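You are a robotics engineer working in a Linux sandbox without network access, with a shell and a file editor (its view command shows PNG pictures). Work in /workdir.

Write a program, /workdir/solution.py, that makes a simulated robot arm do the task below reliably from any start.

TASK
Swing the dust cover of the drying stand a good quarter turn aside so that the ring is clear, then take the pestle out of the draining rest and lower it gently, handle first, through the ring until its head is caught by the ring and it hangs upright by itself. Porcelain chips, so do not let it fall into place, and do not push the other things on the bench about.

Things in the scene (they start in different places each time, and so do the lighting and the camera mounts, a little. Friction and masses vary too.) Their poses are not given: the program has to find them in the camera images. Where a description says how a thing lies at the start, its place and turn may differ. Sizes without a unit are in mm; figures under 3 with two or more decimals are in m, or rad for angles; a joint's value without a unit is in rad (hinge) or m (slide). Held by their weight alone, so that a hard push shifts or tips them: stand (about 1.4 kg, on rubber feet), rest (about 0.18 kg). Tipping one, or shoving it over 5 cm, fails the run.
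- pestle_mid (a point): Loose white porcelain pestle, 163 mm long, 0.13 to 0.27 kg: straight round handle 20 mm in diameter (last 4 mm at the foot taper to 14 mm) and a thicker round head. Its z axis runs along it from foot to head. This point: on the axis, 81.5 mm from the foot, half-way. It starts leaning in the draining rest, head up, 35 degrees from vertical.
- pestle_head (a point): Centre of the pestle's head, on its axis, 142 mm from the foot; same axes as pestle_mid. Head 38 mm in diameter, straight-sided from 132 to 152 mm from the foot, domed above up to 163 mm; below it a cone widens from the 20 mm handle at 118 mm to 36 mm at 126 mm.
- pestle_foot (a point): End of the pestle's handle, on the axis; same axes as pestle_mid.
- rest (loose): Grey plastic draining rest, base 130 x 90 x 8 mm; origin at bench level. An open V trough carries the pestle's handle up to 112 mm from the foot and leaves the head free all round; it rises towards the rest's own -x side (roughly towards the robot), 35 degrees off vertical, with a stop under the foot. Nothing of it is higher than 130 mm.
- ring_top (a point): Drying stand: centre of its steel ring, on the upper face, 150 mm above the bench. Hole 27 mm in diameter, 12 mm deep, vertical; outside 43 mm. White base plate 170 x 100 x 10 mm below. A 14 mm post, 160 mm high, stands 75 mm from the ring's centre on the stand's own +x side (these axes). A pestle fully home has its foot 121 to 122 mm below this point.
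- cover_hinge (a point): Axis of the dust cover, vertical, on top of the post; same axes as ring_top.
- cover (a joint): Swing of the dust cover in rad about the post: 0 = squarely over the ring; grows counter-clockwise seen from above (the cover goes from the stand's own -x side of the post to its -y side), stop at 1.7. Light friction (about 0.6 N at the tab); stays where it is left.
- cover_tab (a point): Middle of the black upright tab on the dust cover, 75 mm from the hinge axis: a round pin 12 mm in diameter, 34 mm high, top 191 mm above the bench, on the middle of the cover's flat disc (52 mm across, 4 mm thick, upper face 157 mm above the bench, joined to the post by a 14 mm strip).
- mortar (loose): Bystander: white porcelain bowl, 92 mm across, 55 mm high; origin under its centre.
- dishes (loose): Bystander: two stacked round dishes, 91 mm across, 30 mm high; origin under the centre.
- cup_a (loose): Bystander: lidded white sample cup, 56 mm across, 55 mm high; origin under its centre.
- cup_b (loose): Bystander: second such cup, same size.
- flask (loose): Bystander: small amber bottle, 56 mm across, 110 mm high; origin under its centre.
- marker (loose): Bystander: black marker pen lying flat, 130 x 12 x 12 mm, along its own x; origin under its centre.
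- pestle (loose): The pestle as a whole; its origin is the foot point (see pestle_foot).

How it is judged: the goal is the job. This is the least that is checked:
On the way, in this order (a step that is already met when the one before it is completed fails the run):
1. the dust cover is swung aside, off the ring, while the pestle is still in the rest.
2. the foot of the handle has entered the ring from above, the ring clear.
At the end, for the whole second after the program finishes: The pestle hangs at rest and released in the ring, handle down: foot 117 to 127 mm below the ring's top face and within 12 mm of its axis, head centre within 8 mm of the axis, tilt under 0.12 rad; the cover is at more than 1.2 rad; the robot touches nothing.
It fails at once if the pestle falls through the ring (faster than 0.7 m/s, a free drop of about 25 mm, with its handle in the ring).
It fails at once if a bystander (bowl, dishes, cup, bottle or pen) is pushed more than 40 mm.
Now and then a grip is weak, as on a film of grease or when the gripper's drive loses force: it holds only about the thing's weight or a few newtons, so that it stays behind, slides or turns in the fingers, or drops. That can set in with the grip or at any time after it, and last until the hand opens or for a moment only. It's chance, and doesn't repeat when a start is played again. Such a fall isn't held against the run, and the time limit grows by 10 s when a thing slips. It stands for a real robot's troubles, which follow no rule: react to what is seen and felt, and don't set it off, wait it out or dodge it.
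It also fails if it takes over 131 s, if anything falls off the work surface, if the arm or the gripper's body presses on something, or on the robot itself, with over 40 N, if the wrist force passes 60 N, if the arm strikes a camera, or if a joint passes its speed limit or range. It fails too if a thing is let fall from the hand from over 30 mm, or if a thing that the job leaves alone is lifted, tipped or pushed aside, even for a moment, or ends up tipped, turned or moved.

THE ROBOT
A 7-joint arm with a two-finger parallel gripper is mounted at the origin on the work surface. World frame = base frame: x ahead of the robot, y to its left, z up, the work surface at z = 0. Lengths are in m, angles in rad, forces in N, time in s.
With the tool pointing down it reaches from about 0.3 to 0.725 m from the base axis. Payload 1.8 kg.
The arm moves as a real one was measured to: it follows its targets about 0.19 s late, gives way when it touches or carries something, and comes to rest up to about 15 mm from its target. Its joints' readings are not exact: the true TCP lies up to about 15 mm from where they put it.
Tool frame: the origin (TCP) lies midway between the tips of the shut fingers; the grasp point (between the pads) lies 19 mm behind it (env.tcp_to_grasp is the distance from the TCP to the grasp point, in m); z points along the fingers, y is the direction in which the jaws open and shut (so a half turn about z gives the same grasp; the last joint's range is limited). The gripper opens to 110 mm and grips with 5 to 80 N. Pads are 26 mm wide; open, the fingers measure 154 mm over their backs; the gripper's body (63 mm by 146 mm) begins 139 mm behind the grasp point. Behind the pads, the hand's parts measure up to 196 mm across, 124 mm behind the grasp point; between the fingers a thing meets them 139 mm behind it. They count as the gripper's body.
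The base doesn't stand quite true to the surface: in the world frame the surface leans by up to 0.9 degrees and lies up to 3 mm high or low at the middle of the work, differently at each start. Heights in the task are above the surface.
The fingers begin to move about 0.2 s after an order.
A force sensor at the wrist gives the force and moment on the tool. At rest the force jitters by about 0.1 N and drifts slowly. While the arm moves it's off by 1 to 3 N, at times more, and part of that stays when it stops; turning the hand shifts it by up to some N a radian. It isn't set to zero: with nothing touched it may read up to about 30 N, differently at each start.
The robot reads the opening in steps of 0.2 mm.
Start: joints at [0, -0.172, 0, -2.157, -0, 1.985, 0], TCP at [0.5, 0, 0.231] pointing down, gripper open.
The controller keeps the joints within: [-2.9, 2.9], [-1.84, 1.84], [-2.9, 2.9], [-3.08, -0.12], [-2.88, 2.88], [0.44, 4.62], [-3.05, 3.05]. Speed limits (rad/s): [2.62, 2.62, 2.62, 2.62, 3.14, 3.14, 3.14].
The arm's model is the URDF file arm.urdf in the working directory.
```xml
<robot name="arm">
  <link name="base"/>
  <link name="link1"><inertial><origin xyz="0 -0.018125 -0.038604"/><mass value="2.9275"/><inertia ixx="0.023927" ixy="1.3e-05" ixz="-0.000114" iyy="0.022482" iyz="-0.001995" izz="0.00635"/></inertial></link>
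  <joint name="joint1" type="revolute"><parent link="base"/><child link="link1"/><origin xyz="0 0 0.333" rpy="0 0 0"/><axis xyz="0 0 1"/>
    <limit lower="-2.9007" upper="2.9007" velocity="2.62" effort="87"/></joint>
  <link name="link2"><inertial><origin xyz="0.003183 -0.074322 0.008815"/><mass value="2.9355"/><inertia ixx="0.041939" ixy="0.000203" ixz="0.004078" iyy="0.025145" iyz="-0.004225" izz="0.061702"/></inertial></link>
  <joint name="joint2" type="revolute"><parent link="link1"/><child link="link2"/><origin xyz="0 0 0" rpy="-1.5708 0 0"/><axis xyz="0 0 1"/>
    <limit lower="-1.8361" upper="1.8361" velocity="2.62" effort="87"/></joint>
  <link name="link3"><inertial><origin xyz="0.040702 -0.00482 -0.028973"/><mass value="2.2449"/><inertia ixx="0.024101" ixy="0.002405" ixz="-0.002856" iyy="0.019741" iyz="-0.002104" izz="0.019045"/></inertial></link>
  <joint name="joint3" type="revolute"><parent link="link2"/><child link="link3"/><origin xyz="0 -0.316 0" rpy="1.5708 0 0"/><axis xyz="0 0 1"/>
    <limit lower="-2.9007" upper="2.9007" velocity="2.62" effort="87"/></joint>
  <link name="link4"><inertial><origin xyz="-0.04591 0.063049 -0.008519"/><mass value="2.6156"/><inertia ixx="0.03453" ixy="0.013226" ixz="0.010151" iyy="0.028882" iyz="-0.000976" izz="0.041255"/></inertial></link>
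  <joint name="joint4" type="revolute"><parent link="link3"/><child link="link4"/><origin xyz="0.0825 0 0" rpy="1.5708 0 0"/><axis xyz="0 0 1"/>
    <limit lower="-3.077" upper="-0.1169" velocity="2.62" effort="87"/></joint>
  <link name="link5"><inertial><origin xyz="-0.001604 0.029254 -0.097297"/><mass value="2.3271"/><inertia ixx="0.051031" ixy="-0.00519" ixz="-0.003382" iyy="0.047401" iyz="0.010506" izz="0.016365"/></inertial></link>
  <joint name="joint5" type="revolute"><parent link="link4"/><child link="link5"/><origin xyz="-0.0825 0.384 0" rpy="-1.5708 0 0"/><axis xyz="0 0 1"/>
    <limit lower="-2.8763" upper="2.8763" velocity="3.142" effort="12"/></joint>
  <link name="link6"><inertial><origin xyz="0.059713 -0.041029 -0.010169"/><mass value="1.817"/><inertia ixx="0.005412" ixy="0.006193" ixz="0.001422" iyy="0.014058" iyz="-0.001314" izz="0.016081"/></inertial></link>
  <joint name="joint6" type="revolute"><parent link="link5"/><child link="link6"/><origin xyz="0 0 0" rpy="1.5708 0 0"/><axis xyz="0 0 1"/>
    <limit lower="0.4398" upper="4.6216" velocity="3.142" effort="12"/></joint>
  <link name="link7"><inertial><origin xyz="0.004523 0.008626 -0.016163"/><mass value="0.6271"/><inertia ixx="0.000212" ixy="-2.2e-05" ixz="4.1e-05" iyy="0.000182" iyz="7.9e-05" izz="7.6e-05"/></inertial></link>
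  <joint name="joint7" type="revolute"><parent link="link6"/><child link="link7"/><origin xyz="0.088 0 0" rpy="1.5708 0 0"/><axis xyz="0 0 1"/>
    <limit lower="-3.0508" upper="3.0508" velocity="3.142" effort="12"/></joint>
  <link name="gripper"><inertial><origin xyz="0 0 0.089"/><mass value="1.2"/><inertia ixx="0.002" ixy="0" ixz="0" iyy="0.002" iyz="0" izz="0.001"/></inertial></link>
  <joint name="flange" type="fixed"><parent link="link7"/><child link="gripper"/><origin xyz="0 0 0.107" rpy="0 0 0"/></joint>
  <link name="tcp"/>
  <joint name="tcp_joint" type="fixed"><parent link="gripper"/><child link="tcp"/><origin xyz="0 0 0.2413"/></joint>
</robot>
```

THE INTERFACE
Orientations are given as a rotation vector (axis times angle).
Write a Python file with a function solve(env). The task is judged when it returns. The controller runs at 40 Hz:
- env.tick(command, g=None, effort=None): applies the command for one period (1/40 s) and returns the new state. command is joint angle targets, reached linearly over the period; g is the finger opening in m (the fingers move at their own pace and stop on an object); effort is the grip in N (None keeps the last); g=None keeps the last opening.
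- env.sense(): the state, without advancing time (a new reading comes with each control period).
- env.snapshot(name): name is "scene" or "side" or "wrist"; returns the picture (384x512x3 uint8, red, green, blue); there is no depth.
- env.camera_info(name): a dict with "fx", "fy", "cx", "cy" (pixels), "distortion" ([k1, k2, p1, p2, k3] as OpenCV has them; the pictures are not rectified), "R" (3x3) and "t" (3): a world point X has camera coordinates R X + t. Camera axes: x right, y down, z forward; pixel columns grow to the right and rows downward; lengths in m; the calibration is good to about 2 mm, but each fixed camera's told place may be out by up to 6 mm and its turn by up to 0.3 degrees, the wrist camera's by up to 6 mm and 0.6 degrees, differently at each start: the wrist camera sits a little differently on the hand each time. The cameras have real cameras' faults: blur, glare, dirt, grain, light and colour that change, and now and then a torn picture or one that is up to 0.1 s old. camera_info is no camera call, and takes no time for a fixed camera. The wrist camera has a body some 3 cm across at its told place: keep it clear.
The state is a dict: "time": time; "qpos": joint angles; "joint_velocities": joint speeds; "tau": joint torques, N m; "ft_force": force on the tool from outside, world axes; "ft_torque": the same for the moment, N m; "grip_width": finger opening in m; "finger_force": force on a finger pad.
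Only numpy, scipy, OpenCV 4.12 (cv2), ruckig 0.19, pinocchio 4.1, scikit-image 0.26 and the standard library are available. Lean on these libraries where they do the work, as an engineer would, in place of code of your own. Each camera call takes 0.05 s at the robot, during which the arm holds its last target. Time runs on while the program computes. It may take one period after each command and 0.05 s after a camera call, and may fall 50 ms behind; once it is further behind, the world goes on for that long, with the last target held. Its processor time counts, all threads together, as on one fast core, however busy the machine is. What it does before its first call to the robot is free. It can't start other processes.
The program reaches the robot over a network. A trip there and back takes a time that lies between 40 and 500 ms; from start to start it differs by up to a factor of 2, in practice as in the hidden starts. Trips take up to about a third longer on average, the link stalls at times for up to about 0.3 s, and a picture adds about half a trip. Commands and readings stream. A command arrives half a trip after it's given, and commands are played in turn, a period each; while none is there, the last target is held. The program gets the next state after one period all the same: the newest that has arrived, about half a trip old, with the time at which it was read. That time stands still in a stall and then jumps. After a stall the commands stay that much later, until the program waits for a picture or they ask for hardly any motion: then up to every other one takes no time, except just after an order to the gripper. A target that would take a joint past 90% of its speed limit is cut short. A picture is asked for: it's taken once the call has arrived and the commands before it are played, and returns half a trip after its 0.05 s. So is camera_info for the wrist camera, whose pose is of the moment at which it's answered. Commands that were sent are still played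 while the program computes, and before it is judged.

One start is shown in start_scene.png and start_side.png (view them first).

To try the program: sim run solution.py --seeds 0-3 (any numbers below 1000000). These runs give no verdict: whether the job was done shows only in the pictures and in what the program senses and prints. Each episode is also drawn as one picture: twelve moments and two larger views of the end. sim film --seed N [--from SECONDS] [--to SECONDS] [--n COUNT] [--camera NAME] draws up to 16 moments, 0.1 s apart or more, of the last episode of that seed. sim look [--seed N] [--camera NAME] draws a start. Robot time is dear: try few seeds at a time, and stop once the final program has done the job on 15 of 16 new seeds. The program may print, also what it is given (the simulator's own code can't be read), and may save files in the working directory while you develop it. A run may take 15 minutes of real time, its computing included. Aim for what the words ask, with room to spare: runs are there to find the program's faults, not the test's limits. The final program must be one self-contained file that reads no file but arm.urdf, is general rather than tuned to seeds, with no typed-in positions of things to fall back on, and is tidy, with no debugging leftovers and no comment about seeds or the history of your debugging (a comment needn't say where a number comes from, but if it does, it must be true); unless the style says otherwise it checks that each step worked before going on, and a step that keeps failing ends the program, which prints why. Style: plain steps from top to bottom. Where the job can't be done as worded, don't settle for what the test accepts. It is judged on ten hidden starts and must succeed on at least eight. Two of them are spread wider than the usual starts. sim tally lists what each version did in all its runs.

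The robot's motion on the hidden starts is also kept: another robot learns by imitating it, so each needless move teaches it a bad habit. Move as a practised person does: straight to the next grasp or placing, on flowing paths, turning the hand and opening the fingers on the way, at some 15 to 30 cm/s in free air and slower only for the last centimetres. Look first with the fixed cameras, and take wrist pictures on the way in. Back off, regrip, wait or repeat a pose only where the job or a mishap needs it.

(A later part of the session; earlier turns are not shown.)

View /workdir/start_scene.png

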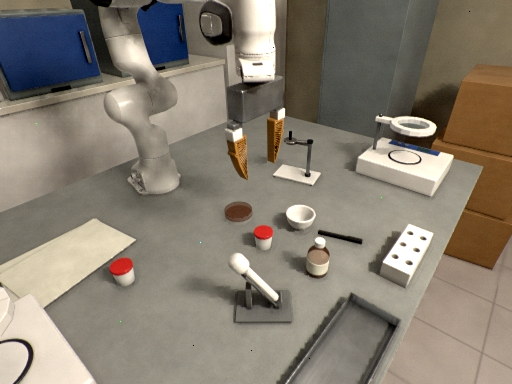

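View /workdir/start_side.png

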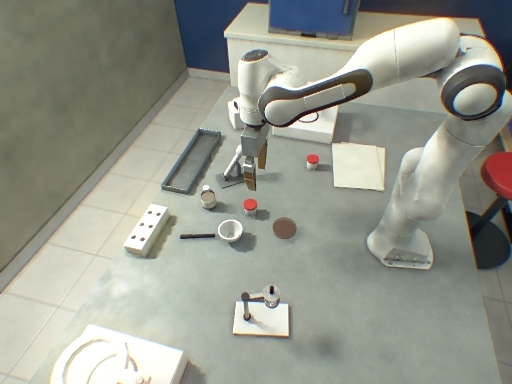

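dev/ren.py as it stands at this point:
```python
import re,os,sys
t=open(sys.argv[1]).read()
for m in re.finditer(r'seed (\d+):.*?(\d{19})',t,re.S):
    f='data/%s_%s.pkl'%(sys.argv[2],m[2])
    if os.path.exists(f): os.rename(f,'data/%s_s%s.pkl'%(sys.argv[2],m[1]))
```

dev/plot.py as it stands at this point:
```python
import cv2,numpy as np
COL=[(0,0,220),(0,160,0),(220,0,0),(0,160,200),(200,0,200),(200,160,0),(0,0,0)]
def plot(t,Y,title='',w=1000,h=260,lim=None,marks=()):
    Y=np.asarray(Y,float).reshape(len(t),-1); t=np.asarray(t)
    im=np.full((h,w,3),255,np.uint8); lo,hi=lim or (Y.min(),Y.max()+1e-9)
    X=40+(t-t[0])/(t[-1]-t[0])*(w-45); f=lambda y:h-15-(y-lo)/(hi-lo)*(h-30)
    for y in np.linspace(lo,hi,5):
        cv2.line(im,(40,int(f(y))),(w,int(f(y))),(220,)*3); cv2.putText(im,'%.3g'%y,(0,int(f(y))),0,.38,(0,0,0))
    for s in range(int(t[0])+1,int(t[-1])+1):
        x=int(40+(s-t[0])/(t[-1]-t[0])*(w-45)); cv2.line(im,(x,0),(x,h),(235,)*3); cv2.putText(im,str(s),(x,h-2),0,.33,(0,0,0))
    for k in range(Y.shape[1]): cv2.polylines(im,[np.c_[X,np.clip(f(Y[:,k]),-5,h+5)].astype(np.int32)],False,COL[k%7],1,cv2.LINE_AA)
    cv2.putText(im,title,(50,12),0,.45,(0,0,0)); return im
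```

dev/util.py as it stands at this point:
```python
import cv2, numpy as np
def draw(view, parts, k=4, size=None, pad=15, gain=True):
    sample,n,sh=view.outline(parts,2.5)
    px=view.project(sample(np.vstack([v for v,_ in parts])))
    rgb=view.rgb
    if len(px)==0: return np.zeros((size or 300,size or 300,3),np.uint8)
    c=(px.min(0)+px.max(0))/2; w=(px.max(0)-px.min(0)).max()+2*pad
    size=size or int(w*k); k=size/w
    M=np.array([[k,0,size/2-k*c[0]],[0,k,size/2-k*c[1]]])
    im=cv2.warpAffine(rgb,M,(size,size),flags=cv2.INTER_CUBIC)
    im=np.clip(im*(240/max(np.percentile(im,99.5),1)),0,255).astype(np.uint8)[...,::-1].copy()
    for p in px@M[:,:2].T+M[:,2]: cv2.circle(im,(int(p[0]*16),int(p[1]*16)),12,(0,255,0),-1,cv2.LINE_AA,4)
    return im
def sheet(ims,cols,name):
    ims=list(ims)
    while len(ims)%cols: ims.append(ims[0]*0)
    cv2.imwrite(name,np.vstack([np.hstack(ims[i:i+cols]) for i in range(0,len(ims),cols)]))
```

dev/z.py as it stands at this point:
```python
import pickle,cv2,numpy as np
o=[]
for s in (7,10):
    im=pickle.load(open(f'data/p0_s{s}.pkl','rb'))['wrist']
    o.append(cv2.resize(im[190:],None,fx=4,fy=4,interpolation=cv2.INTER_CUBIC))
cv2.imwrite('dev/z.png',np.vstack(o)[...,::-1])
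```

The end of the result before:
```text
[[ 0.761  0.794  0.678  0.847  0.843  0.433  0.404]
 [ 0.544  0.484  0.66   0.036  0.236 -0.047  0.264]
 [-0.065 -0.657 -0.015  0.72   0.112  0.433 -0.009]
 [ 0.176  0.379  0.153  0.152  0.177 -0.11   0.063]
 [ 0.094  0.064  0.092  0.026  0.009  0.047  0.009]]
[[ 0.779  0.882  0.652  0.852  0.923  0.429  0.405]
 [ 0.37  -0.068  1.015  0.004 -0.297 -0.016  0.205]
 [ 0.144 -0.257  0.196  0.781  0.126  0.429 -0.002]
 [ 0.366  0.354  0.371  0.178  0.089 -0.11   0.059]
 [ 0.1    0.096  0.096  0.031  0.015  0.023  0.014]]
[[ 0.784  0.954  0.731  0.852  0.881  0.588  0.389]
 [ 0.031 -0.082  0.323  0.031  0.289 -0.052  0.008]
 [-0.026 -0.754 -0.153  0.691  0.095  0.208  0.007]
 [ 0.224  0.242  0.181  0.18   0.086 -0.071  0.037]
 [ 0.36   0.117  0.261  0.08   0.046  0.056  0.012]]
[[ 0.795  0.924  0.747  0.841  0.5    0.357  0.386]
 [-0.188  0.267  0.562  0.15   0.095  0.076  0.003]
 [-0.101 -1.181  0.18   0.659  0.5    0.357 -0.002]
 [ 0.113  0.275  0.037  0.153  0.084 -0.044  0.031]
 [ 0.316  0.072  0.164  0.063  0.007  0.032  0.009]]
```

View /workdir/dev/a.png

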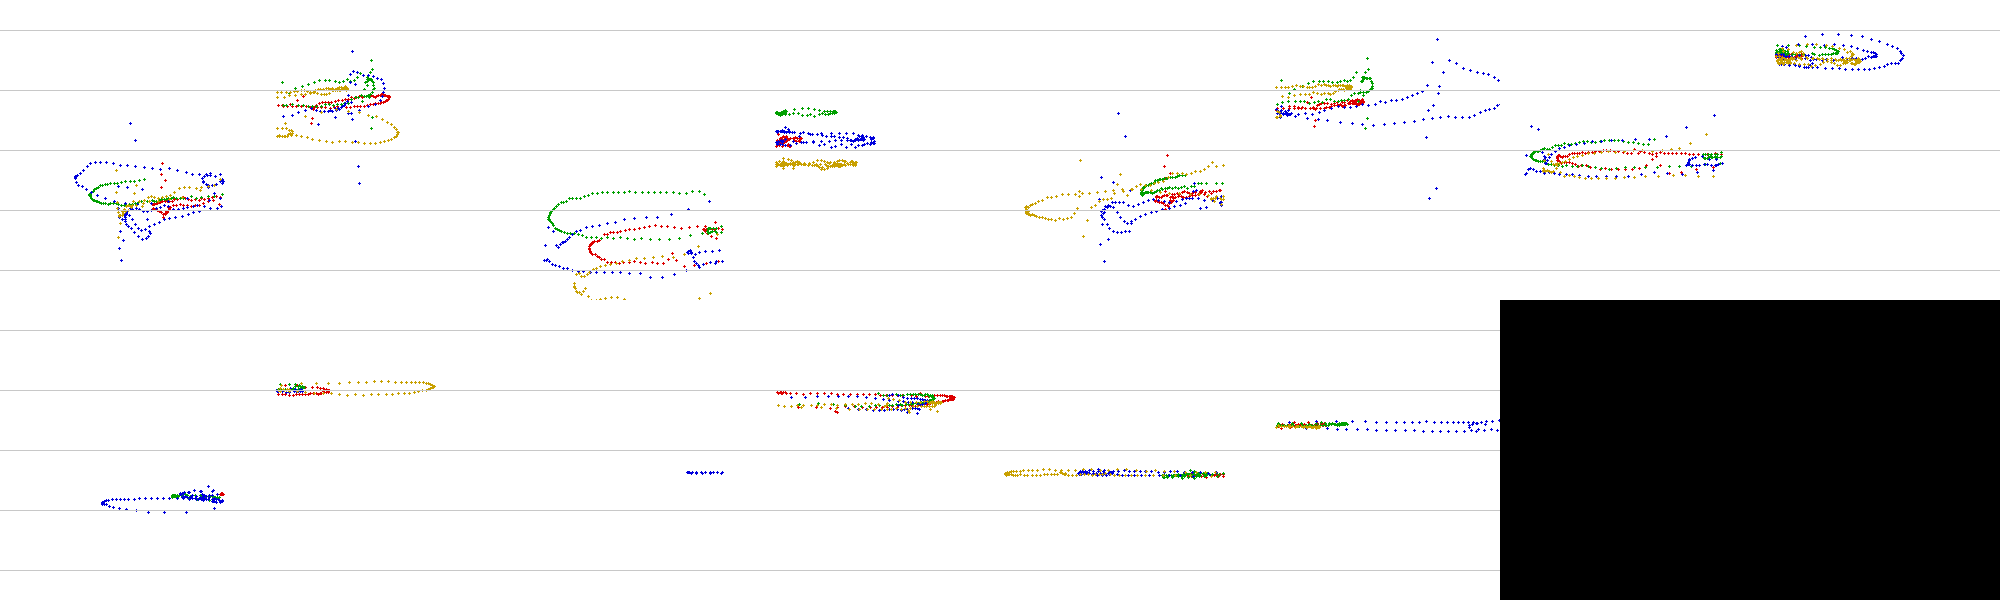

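```bash
cd /workdir; cat > dev/arm.py <<'E'


# ---------------------------------------------------------------- arm
# The hand's frame sits at the TCP with z from the fingertips to the wrist, so it is upright when pointing down.
DT = 1 / 40
ROBOT = pin.buildModelFromUrdf("arm.urdf")
ROBOT.armature[:] = [0.25, 0.25, 0.2, 0.16, 0.08, 0.03, 0.04]
DATA = ROBOT.createData()
TCP, FLANGE = ROBOT.getFrameId("tcp"), ROBOT.getFrameId("gripper")
LOW, HIGH = ROBOT.lowerPositionLimit + 0.07, ROBOT.upperPositionLimit - 0.07
FAST, CAREFUL, SLOW, TOUCH = 0.27, 0.12, 0.05, 0.012
# The servos act as springs and dampers (per joint, and at the flange) against dry friction.
SPRINGS = np.diag([40, 30, 50, 25, 35, 25, 10]), np.diag([400] * 3 + [15] * 3)
DAMPERS = np.diag([4, 6, 5, 5, 3, 2, 1]), np.diag([37] * 3 + [2] * 3)
FRICTION = np.array([0.78, 0.85, 0.70, 0.85, 0.86, 0.60, 0.39])
SAG = np.array([0.0, -0.65, 0.1, 0.72, 0.1, 0.2, 0.0])


class Failure(Exception):
    pass


def hand_at(q):
    pin.framesForwardKinematics(ROBOT, DATA, q)
    return DATA.oMf[TCP].homogeneous * [1, -1, -1, 1]


def jacobian(q, link=TCP):
    return pin.computeFrameJacobian(ROBOT, DATA, q, link, pin.LOCAL_WORLD_ALIGNED)


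def error(goal, now):
    return np.r_[goal[:3, 3] - now[:3, 3], pin.log3(goal[:3, :3] @ now[:3, :3].T)]


def nudge(q, goal, rows=6):
    """The joints nearest to q that put the hand at a goal close by (rows=3: its position only)."""
    for _ in range(4):
        J = jacobian(q)[:rows]
        q = np.clip(q + J.T @ np.linalg.solve(J @ J.T + 1e-4 * np.eye(rows), error(goal, hand_at(q))[:rows]), LOW, HIGH)
    return q


def strain(q):
    """How awkward a posture is: near a joint's limit, or with the elbow or wrist swung out."""
    return np.r_[8 * np.maximum(0.35 - np.minimum(q - LOW, HIGH - q), 0), 3 * max(q[3] + 1.1, 0), q[2], 0.4 * q[4]]


def posture(goal):
    """Comfortable joints for a hand pose, and their cost (infinite if it is out of reach)."""
    bearing = np.arctan2(goal[1, 3], goal[0, 3])
    twist = wrap(bearing - np.arctan2(goal[1, 0] - goal[0, 1], goal[0, 0] + goal[1, 1]))
    start = np.clip([bearing, 0, 0, -2.1, 0, 2.1, twist], LOW + 0.01, HIGH - 0.01)
    best = least_squares(lambda q: np.r_[error(goal, hand_at(q)) * np.repeat([100, 30], 3), strain(q)],
                         start, method="lm", max_nfev=200, ftol=1e-3)
    q = nudge(best.x, goal)
    return q, (strain(q) ** 2).sum() if abs(error(goal, hand_at(q))).max() < 0.002 else np.inf


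def wrap(angle):
    return (angle + np.pi) % (2 * np.pi) - np.pi


def shifted(T, by):
    return frame(T[:3, 3] + by, T[:3, :3])


class Arm:
    """Follows smooth paths. The servos' lag and friction are fed forward, which keeps it to about a millimetre."""

    def __init__(self, env):
        self.env, self.state = env, env.sense()
        self.command = self.q = np.array(self.state["qpos"])
        self.speed, self.drag, self.bias = np.zeros(7), np.zeros(7), SAG
        self.load = 0.0
        self.opening, self.effort = self.state["grip_width"], None
        self.rebase()

    @property
    def hand(self):
        return hand_at(np.array(self.state["qpos"]))

    def gains(self, pair):
        J = jacobian(self.q, FLANGE)
        return pair[0] + J.T @ pair[1] @ J

    def steady_torque(self):
        return self.bias + jacobian(self.q)[2] * self.load

    def rebase(self):
        """At rest, plan on from where the joints really are."""
        self.state = self.env.sense()
        self.q, self.speed, self.bias = np.array(self.state["qpos"]), np.zeros(7), SAG
        spare = self.gains(SPRINGS) @ (self.command - self.q) - self.steady_torque()
        self.drag = np.clip(spare / FRICTION, -1, 1)
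        self.bias = SAG + np.clip(spare - self.drag * FRICTION, -0.5, 0.5)

    def step(self, q):
        speed = (q - self.q) / DT
        self.drag = np.clip(self.drag + np.clip((q - self.q) / 0.0004, -0.5, 0.5), -1, 1)
        inertia = pin.rnea(ROBOT, DATA, q, speed, (speed - self.speed) / DT) - pin.computeGeneralizedGravity(ROBOT, DATA, q)
        self.q, self.speed = q, speed
        torque = inertia + self.gains(DAMPERS) @ speed + FRICTION * self.drag + self.steady_torque()
        self.command = np.clip(q + np.linalg.solve(self.gains(SPRINGS), torque), LOW - 0.05, HIGH + 0.05)
        self.state = self.env.tick(self.command, self.opening, self.effort)

    def wait(self, seconds, until=lambda: False):
        for _ in range(round(seconds / DT)):
            self.step(self.q)
            if until():
                return True
        return False

    def plan(self, legs):
        """Joint targets, one per period, along straight legs (goal, speed[, joints at the goal]) with rounded corners."""
        knots, times = [self.q], [0.0]
        for goal, speed, *joints in legs:
            first, start = knots[-1], hand_at(knots[-1])
            way = error(goal, start)
            count = int(max(np.linalg.norm(way[:3]) / 0.01, np.linalg.norm(way[3:]) / 0.05)) + 1
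            for s in np.arange(1, count + 1) / count:
                pose = frame(start[:3, 3] + s * way[:3], pin.exp3(s * way[3:]) @ start[:3, :3])
                q = nudge(first + s * (joints[0] - first), pose, 3) if joints else nudge(knots[-1], pose)
                if np.linalg.norm(error(pose, hand_at(q))[:3]) > (0.03 if joints else 0.004):
                    raise Failure("the way is out of the arm's reach")
                times.append(times[-1] + max(np.linalg.norm(way[:3]) / count / speed, abs(q - knots[-1]).max() / 1.4, 1e-4))
                knots.append(q)
        kernel = np.hanning(19)[1:-1]
        ticks = np.arange(-8, times[-1] / DT + 9) * DT
        path = np.array([np.interp(ticks, times, joint) for joint in np.array(knots).T]).T
        return convolve1d(path, kernel / kernel.sum(), axis=0, mode="nearest")

    def move(self, *legs, stop=lambda: False):
        """Run along the legs. Brakes and returns False as soon as stop() holds."""
        path = self.plan(legs)
        for k, q in enumerate(path):
            self.step(q)
            if stop():
                for at in k + np.cumsum(np.linspace(1, 0, 8)[1:]):
                    self.step(np.array([np.interp(at, np.arange(len(path)), joint) for joint in path.T]))
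                return False
        return True
E
cat > dev/task.py <<'E'


# ---------------------------------------------------------------- cameras
FINGER_BACK = [(0.3, 0), (1.2, 0), (15.3, 25), (26.3, 50), (34, 75), (38.3, 100), (38.3, 125), (0.3, 125)]
HAND_BODY = box((-34, 34), (-100, 100), (172,))


def fingers(opening, shade):
    """The fingers and the hand's body in the hand's frame."""
    return [(np.array([(x, side * (500 * opening + y), z) for x in (-12.6, 12.6) for y, z in FINGER_BACK]) / 1000, shade)
            for side in (-1, 1)] + [(HAND_BODY, UNSEEN)]


class Cameras:
    def __init__(self, env, arm):
        self.env, self.arm = env, arm
        self.info = {name: env.camera_info(name) for name in ("scene", "side", "wrist")}
        self.mount = np.linalg.inv(arm.hand) @ camera_frame(self.info["wrist"])

    def fixed(self, name):
        return View(self.env.snapshot(name), self.info[name], camera_frame(self.info[name]), slack=1.2)

    def wrist(self):
        self.arm.wait(0.2)
        picture = self.env.snapshot("wrist")
        self.arm.rebase()
        view = View(picture, self.info["wrist"], self.arm.hand @ self.mount)
        view.blockers = placed(self.arm.hand, fingers(self.arm.state["grip_width"], UNSEEN))
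        return view

    def calibrate(self):
        """Correct the wrist camera's mount from how it sees the fingers."""
        view = View(self.env.snapshot("wrist"), self.info["wrist"], np.eye(4), orange=True)
        parts = placed(np.linalg.inv(self.mount), fingers(self.arm.state["grip_width"], LIGHT))
        pose, found, sighted = fit(lambda p: placed(pose_frame(p), parts), np.zeros(6), [0.003] * 3 + [0.004] * 3, [view])
        self.mount = self.mount @ np.linalg.inv(pose_frame(pose))


# ---------------------------------------------------------------- the job
UP = np.array([0, 0, 1.0])
COVER_GOAL, CAGE = 1.62, 0.024


def tab_pose(stand, swing, height):
    return pose_frame(stand) @ frame([POST_X, 0, 0], turn(swing)) @ frame([-POST_X, 0, height], np.eye(3))


def solve(env):
    arm = Arm(env)
    cameras = Cameras(env, arm)
    views = [cameras.fixed("scene"), cameras.fixed("side")]
    cameras.calibrate()
    Y = np.arange(-1.2, 1.21, .15)
    stand = find(stand_model, [[0, 0, .15, y, 0, 0, .15] for y in Y], [.008, .008, .003, .08, .008, .008, .15], views)[0][0]
    pestle = find(rest_model, [[0, 0, REST_HEAD[2], y, -REST_LEAN, 0] for y in Y], [.008, .008, .003, .08, .008, .008], views)[0][0]
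    stand[4:6] = 0; pestle[4:6] = -REST_LEAN, 0

    arm.opening = CAGE + 0.008
    T = tab_pose(stand, stand[6], 0.075)
    arm.move((T, FAST, posture(T)[0]))
    stand, f, s = fit(stand_model, stand, [.008, .008, .006, .03, .008, .008, .06], [cameras.wrist()])
    arm.opening = CAGE
    end = COVER_GOAL + (CAGE / 2 - 0.006) / POST_X
    legs = [(tab_pose(stand, stand[6], 0.05), CAREFUL), (tab_pose(stand, stand[6], 0.02), CAREFUL)]
    legs += [(tab_pose(stand, a, 0.02), 0.09) for a in np.linspace(stand[6], end, 14)[1:]]
    legs += [(tab_pose(stand, end, 0.02), 0.09)]
    arm.move(*legs)

    best = None
    for beta in np.radians([0, 12, 24]):
        grip = frame([0, 0, 0.015], turn(0, -beta))
        T = pose_frame(pestle) @ np.linalg.inv(grip)
        q, c = posture(shifted(T, 0.075 * T[:3, 2]))
        for yaw in pestle[3] + np.linspace(-1.8, 1.8, 7):
            H = frame(stand[:3] + 0.177 * UP, turn(yaw)) @ np.linalg.inv(grip)
            q2, c2 = posture(H)
            cost = c + c2 + 0.3 * ((q2 - q) ** 2).sum() + beta
            if best is None or cost < best[0]:
                best = cost, grip, q, yaw, q2, beta
    cost, grip, q, yaw, q2, beta = best
    print('plan', cost, beta, yaw, q, q2)
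    arm.opening = 0.036
    above = tab_pose(stand, end, 0.085)
    arm.move((above, 0.18), (hand_at(q), FAST, q), stop=lambda: setattr(arm, 'opening', 0.066 if arm.hand[2, 3] > 0.21 else arm.opening))
    view = cameras.wrist()
    near = min(("scene", "side"), key=lambda n: np.linalg.norm(camera_frame(cameras.info[n])[:2, 3] - stand[:2]))
    check = fit(stand_model, np.r_[stand[:6], 1.5], [.006, .006, .005, .02, .005, .005, .2], [cameras.fixed(near)])
    stand[6] = check[0][6]
    pestle, f, s = fit(rest_model, pestle, [.008, .008, .008, .04, .01, .01], [view])
    T = pose_frame(pestle) @ np.linalg.inv(grip)
    arm.move((shifted(T, 0.04 * T[:3, 2]), CAREFUL), (T, 0.08))
    arm.opening, arm.effort = 0.0, 40
    arm.wait(2, until=lambda: arm.state["finger_force"] > 20)
    arm.load = 2.0
    H = frame(stand[:3] + 0.177 * UP, turn(yaw)) @ np.linalg.inv(grip)
    high = shifted(H, 0.03 * UP)
    arm.move((shifted(T, 0.03 * UP), CAREFUL), (shifted(T, 0.15 * UP), FAST), (high, FAST, posture(high)[0]), (H, CAREFUL))
    view = cameras.wrist()
    hand = arm.hand
    held = np.array([0, 0, 0.015, 0, -beta, 0])
    held, f, s = fit(lambda p: [(v, EITHER) for v, _ in placed(hand, pestle_model(p))], held, [.002, .0005, .002, 1e-6, .03, .005], [view])
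    view.blockers += [(v, UNSEEN) for v, _ in placed(hand, pestle_model(held))]
    stand, f, s = fit(stand_model, stand, [.005, .005, .005, .02, .008, .008, .06], [view])
    cameras.fixed("scene"), cameras.fixed("side")
    def at(foot):
        return frame(stand[:3] + (HEAD_AT + foot) * UP, turn(yaw)) @ np.linalg.inv(pose_frame(held))
    arm.move((at(0.012), SLOW), (at(-0.012), 0.04), (at(-0.105), CAREFUL), (at(-0.115), 0.03), (at(-0.126), TOUCH))
    arm.wait(0.5)
    cameras.wrist()
    arm.opening, arm.load = 0.06, 0
    arm.wait(2, until=lambda: arm.state["grip_width"] > 0.045)
    arm.move((shifted(arm.hand, 0.07 * arm.hand[:3, 2]), 0.15))
    cameras.wrist()
    cameras.fixed("scene"), cameras.fixed("side")
E
cat > dev/wrap.py <<'E'


import pickle, time, traceback
np.set_printoptions(precision=4, suppress=True, linewidth=200)
_LOG = dict(L=[], S=[], F=[], I={})
_solve, _fit, _step = solve, fit, Arm.step
class _Env:
    def __init__(s, e): s.e = e
    def __getattr__(s, k): return getattr(s.e, k)
    def snapshot(s, n):
        im = s.e.snapshot(n); _LOG['S'].append((n, im, s.e.sense(), len(_LOG['L']))); return im
    def camera_info(s, n):
        _LOG['I'][n] = s.e.camera_info(n); return _LOG['I'][n]
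def fit(model, guess, sigma, views, *a, **k):
    r = _fit(model, guess, sigma, views, *a, **k)
    _LOG['F'].append(dict(n=len(_LOG['S']), tick=len(_LOG['L']), name=model.__name__, guess=np.array(guess), sigma=sigma, r=r, parts=model(r[0]), cams=[(v.camera, list(v.blockers), v.K) for v in views]))
    return r
def _st(self, q):
    _step(self, q); _LOG['L'].append((q.copy(), self.command.copy(), self.state, self.opening))
Arm.step = _st
def solve(env):
    try: _solve(_Env(env))
    except Exception: traceback.print_exc(file=__import__('sys').stdout)
    n = str(time.time_ns()); pickle.dump(_LOG, open('data/r_%s.pkl' % n, 'wb')); print(n)
E
cat > dev/build.sh <<'E'
cd /workdir
(echo "import pinocchio as pin
from scipy.ndimage import convolve1d
from scipy.optimize import least_squares"; cat dev/vis.py dev/arm.py dev/task.py) > dev/sol.py
cat dev/sol.py dev/wrap.py > dev/logged.py
E
cat > dev/run.sh <<'E'
cd /workdir; sim run ${2:-dev/logged.py} --seeds $1 | tee data/log.txt; python dev/ren.py data/log.txt r; cat data/log.txt >> data/all.txt
E
sh dev/build.sh; sh dev/run.sh 0-1
```

```text
seed 0: ran (29.07 s, 1.26 s of it while the program computed)
  peaks (forces smoothed over 0.04 s; joint_speed as a share of its limit): {'wrist_N': 6.48, 'joint_speed': 0.43}
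  printed:
    plan 1.1407335193444434 0.20943951023931956 -0.32730871270688666 [ 0.3359 -0.3887  0.0058 -2.6061 -0.0495  2.6174  0.1069] [-0.3563  0.107  -0.0001 -1.5787 -0.0061  1.4763 -0.029 ]
    1799220022301368362
seed 1: ran (25.59 s, 1.76 s of it while the program computed)
  peaks (forces smoothed over 0.04 s; joint_speed as a share of its limit): {'wrist_N': 9.71, 'joint_speed': 0.43}
  printed:
    plan 1.347974806338211 0.4188790204786391 -0.8355964402016249 [-0.228  -0.4274  0.0002 -2.5355 -0.0019  2.3001  0.0089] [ 0.3703 -0.0004 -0.     -1.7879  0.3904  1.6254  1.1523]
    1799219992961698826
seed 0 drawn, picture: /workdir/pics/film_32_0.png
seed 1 drawn, picture: /workdir/pics/film_32_1.png
2 run
```

```bash
cd /workdir; cat > dev/show.py <<'E'
import os; os.environ['OPENBLAS_NUM_THREADS']='1'
import sys,pickle; sys.path.insert(0,'dev')
from sol import *; from plot import *; from util import *
np.set_printoptions(precision=4,suppress=True,linewidth=200)
P=[];W=[]
for s in sys.argv[1:]:
    D=pickle.load(open(f'data/r_s{s}.pkl','rb')); L=D['L']
    t=np.array([x[2]['time'] for x in L]); ref=np.array([hand_at(x[0]) for x in L]); act=np.array([hand_at(x[2]['qpos']) for x in L])
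    pt=lambda T:T[:,:3,3]
    a,r=pt(act),pt(ref); e=[]
    for k in range(len(L)):
        w=r[max(0,k-40):k+1]; w=np.array([np.interp(np.arange(0,len(w)-.99,.05),np.arange(len(w)),c) for c in w.T]).T
        d=a[k]-w; e.append(d[np.argmin((d**2).sum(1))])
    f=np.array([x[2]['ft_force'] for x in L])
    P+=[plot(t,np.array(e)*1e3,f'{s} path err',lim=(-6,6),h=200),plot(t,f-f[0],'F',h=200),
        plot(t,np.c_[[x[2]['grip_width']*1e3 for x in L],[x[2]['finger_force'] for x in L]],'grip',h=200),plot(t,np.c_[a[:,2],np.linalg.norm([jacobian(x[2]['qpos'])[:3]@x[2]['joint_velocities'] for x in L],axis=1)],'z, speed',h=200)]
    print('seed',s)
    for F in D['F']:
        if F['tick']==0 and F['name']!='<lambda>': continue
        print(' t=%.1f'%D['S'][F['n']-1][2]['time'],F['name'][:8],F['r'][0],'d',((F['r'][0]-F['guess'])*1e3).round(1),(F['r'][1]/(F['r'][2]+1e-9)).round(2),F['r'][2])
        if F['tick']==0: continue
        for cam,bl,K in F['cams']:
            n=[c for c in D['I'] if abs(D['I'][c]['fx']-K[0,0])<1e-6][0]
            im=[x for x in D['S'][:F['n']] if x[0]==n][-1][1]
            v=View(im,D['I'][n],cam); v.blockers=bl; W.append(draw(v,F['parts'],size=400))
    while len(W)%5: W.append(W[0]*0)
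sheet(P,2,'dev/a.png'); sheet(W,5,'dev/b.png')
E
python dev/show.py 0 1
```

View /workdir/pics/film_32_0.png

View /workdir/dev/a.png

View /workdir/dev/b.png

```text
seed 0
 t=2.2 <lambda> [ 0.0019  0.0039 -0.0007 -0.0062 -0.006  -0.0011] d [ 1.9  3.9 -0.7 -6.2 -6.  -1.1] [0.78] [752.]
 t=5.3 stand_mo [ 0.4899 -0.1846  0.155  -0.4419 -0.0055 -0.0094  1.5874] d [   5.4  -18.8    4.1    5.    -5.5   -9.4 1565.6] [0.61] [830.]
 t=11.7 stand_mo [ 0.487  -0.1729  0.155  -0.4398 -0.0031 -0.0042  1.5874] d [-2.9 11.7 -0.   2.1  2.4  5.2 87.4] [0.6] [488.]
 t=11.7 rest_mod [ 0.5268  0.1681  0.1664  0.2653 -0.6349  0.0154] d [  3.5 -10.6  16.8  -7.4 -24.   15.4] [0.3] [668.]
 t=17.3 <lambda> [ 0.0032 -0.0003  0.0107 -0.     -0.1596 -0.0005] d [ 3.2 -0.3 -4.3 -0.  49.8 -0.5] [0.28] [228.]
 t=17.3 stand_mo [ 0.4886 -0.1868  0.1527 -0.4461 -0.0078 -0.0124  1.6153] d [-1.3 -2.2 -2.3 -4.2 -2.3 -3.  28. ] [0.66] [928.]
seed 1
 t=1.2 <lambda> [-0.0045  0.0028 -0.0003 -0.0012 -0.0016 -0.0028] d [-4.5  2.8 -0.3 -1.2 -1.6 -2.8] [0.66] [804.]
 t=5.1 stand_mo [ 0.4335  0.3022  0.151   0.406  -0.0024 -0.0152  1.6304] d [   9.4   -2.6    2.3   -8.5   -2.4  -15.2 1357.9] [0.65] [892.]
 t=10.5 stand_mo [ 0.4255  0.3059  0.15    0.4057  0.0006 -0.011   1.6304] d [ -8.1   3.7  -1.1  -0.3   3.    4.2 130.4] [0.65] [376.]
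 t=10.5 rest_mod [ 0.4716 -0.1224  0.1763 -0.2278 -0.586  -0.0023] d [  3.6 -13.4  31.2   7.8  24.9  -2.3] [0.3] [762.]
 t=15.7 <lambda> [ 0.0008  0.0001  0.0151  0.     -0.4325 -0.    ] d [  0.8   0.1   0.1   0.  -13.6  -0. ] [0.05] [258.]
 t=15.7 stand_mo [ 0.4336  0.2966  0.1492  0.3941  0.0017 -0.0198  1.6166] d [  0.1  -5.6  -1.8 -11.9   4.1  -4.6 -13.9] [0.65] [848.]
```

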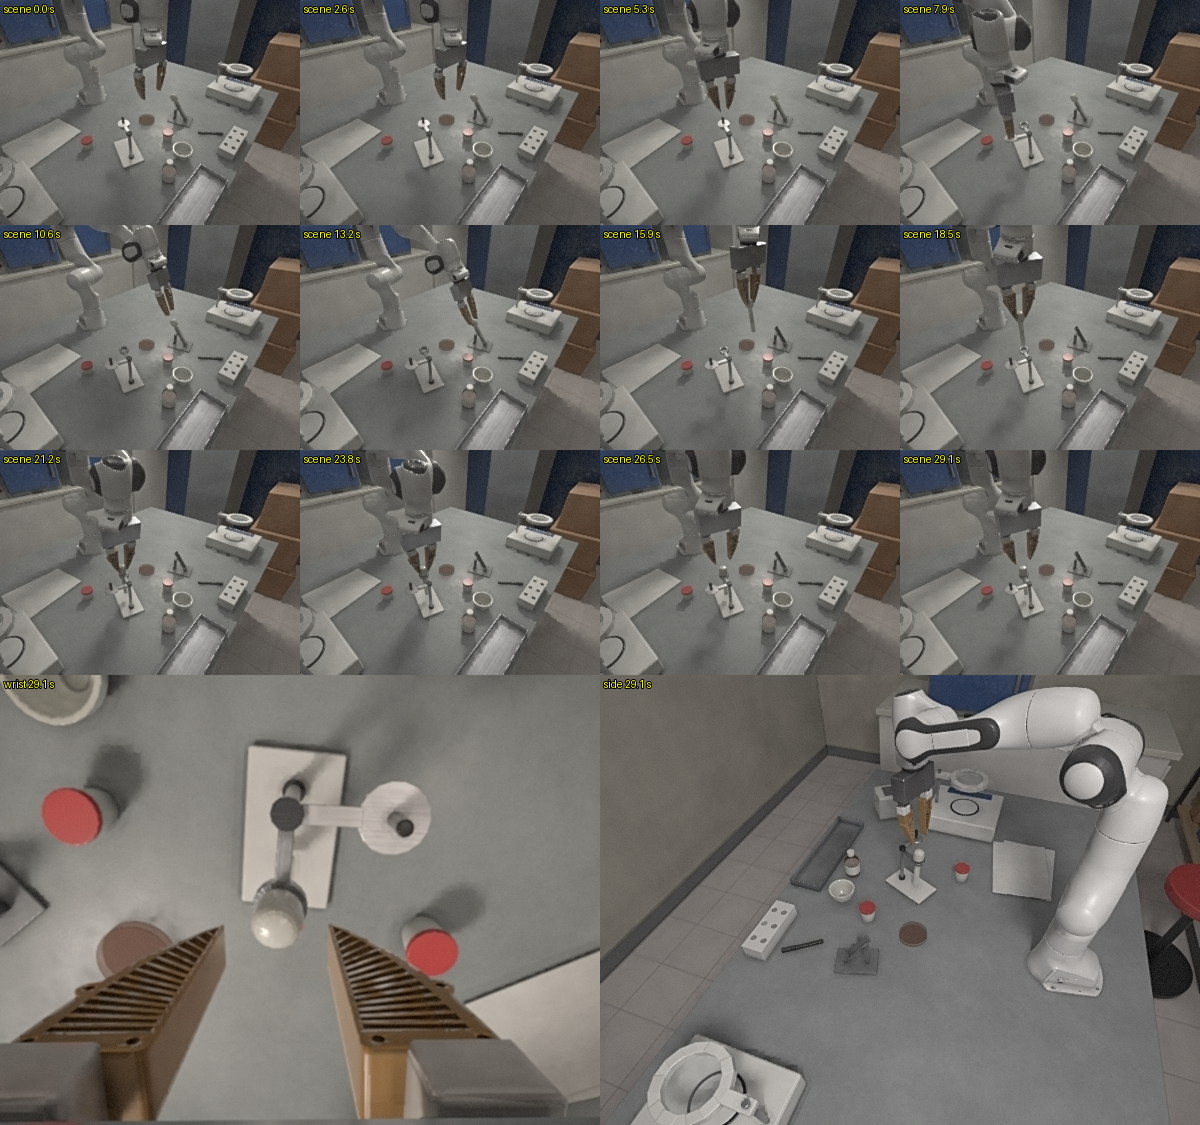

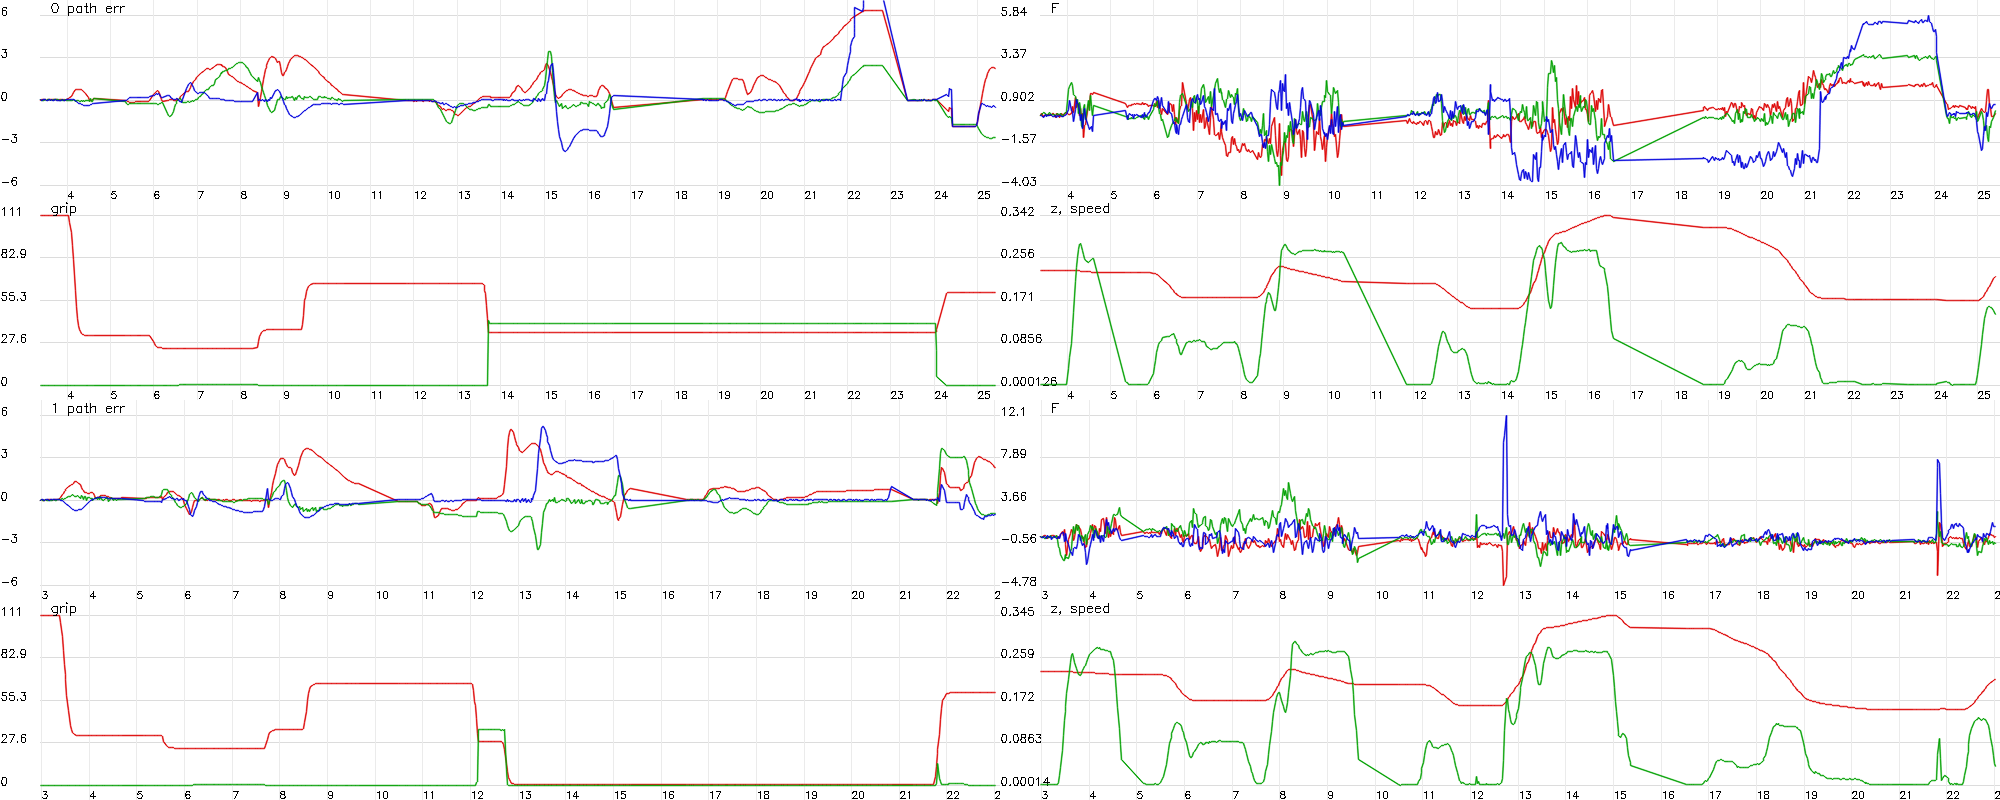

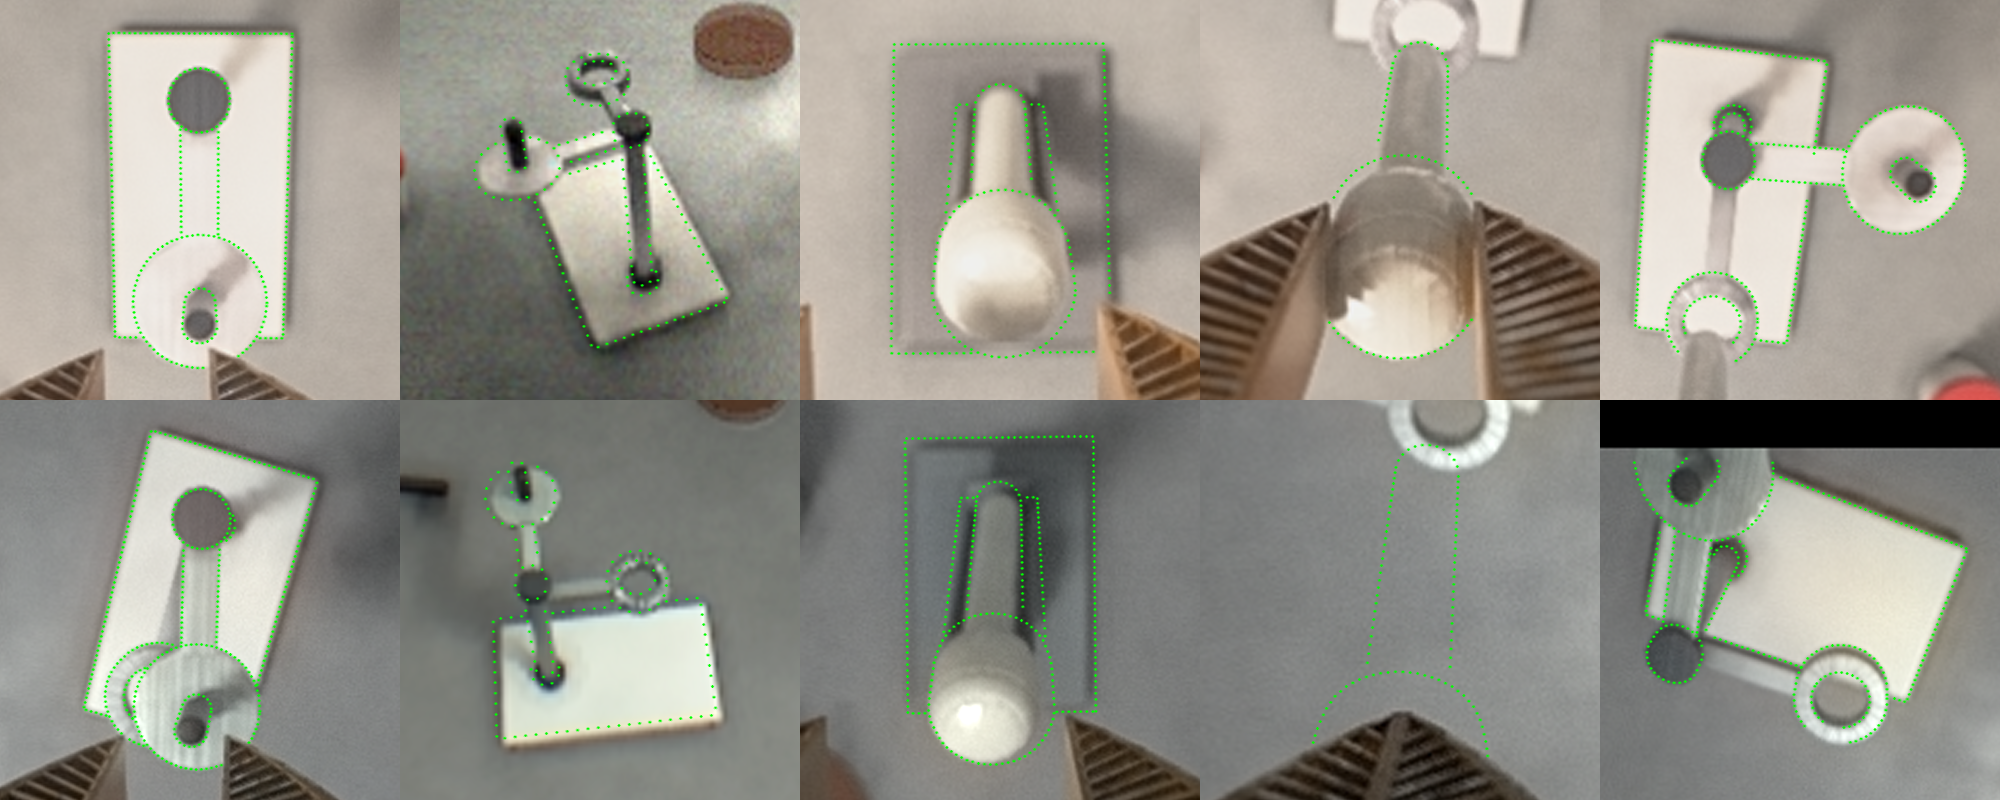

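```bash
cd /workdir; cat > dev/z.py <<'E'
import pickle,cv2,numpy as np
o=[]
def c(im,x,y,w=160):
    im=cv2.resize(im[y:y+w,x:x+w].astype(np.float32),(640,640),interpolation=cv2.INTER_CUBIC); lo,hi=np.percentile(im,(.5,99.8))
    return np.clip((im-lo)/(hi-lo)*255,0,255).astype(np.uint8)
D=pickle.load(open('data/r_s0.pkl','rb')); W=[x[1] for x in D['S'] if x[0]=='wrist']; S=[x[1] for x in D['S'] if x[0]=='scene']
o+=[c(W[2],165,85),c(W[3],160,120),c(W[4],160,120),c(S[-2],150,140,120)]
D=pickle.load(open('data/r_s1.pkl','rb')); W=[x[1] for x in D['S'] if x[0]=='wrist']
o+=[c(W[2],165,75),c(pickle.load(open('data/p0_s7.pkl','rb'))['wrist'],372,100,140)]
cv2.imwrite('dev/z.png',np.vstack([np.hstack(o[:3]),np.hstack(o[3:])])[...,::-1])
E
python dev/z.py
```

View /workdir/dev/z.png

View /workdir/pics/film_32_1.png

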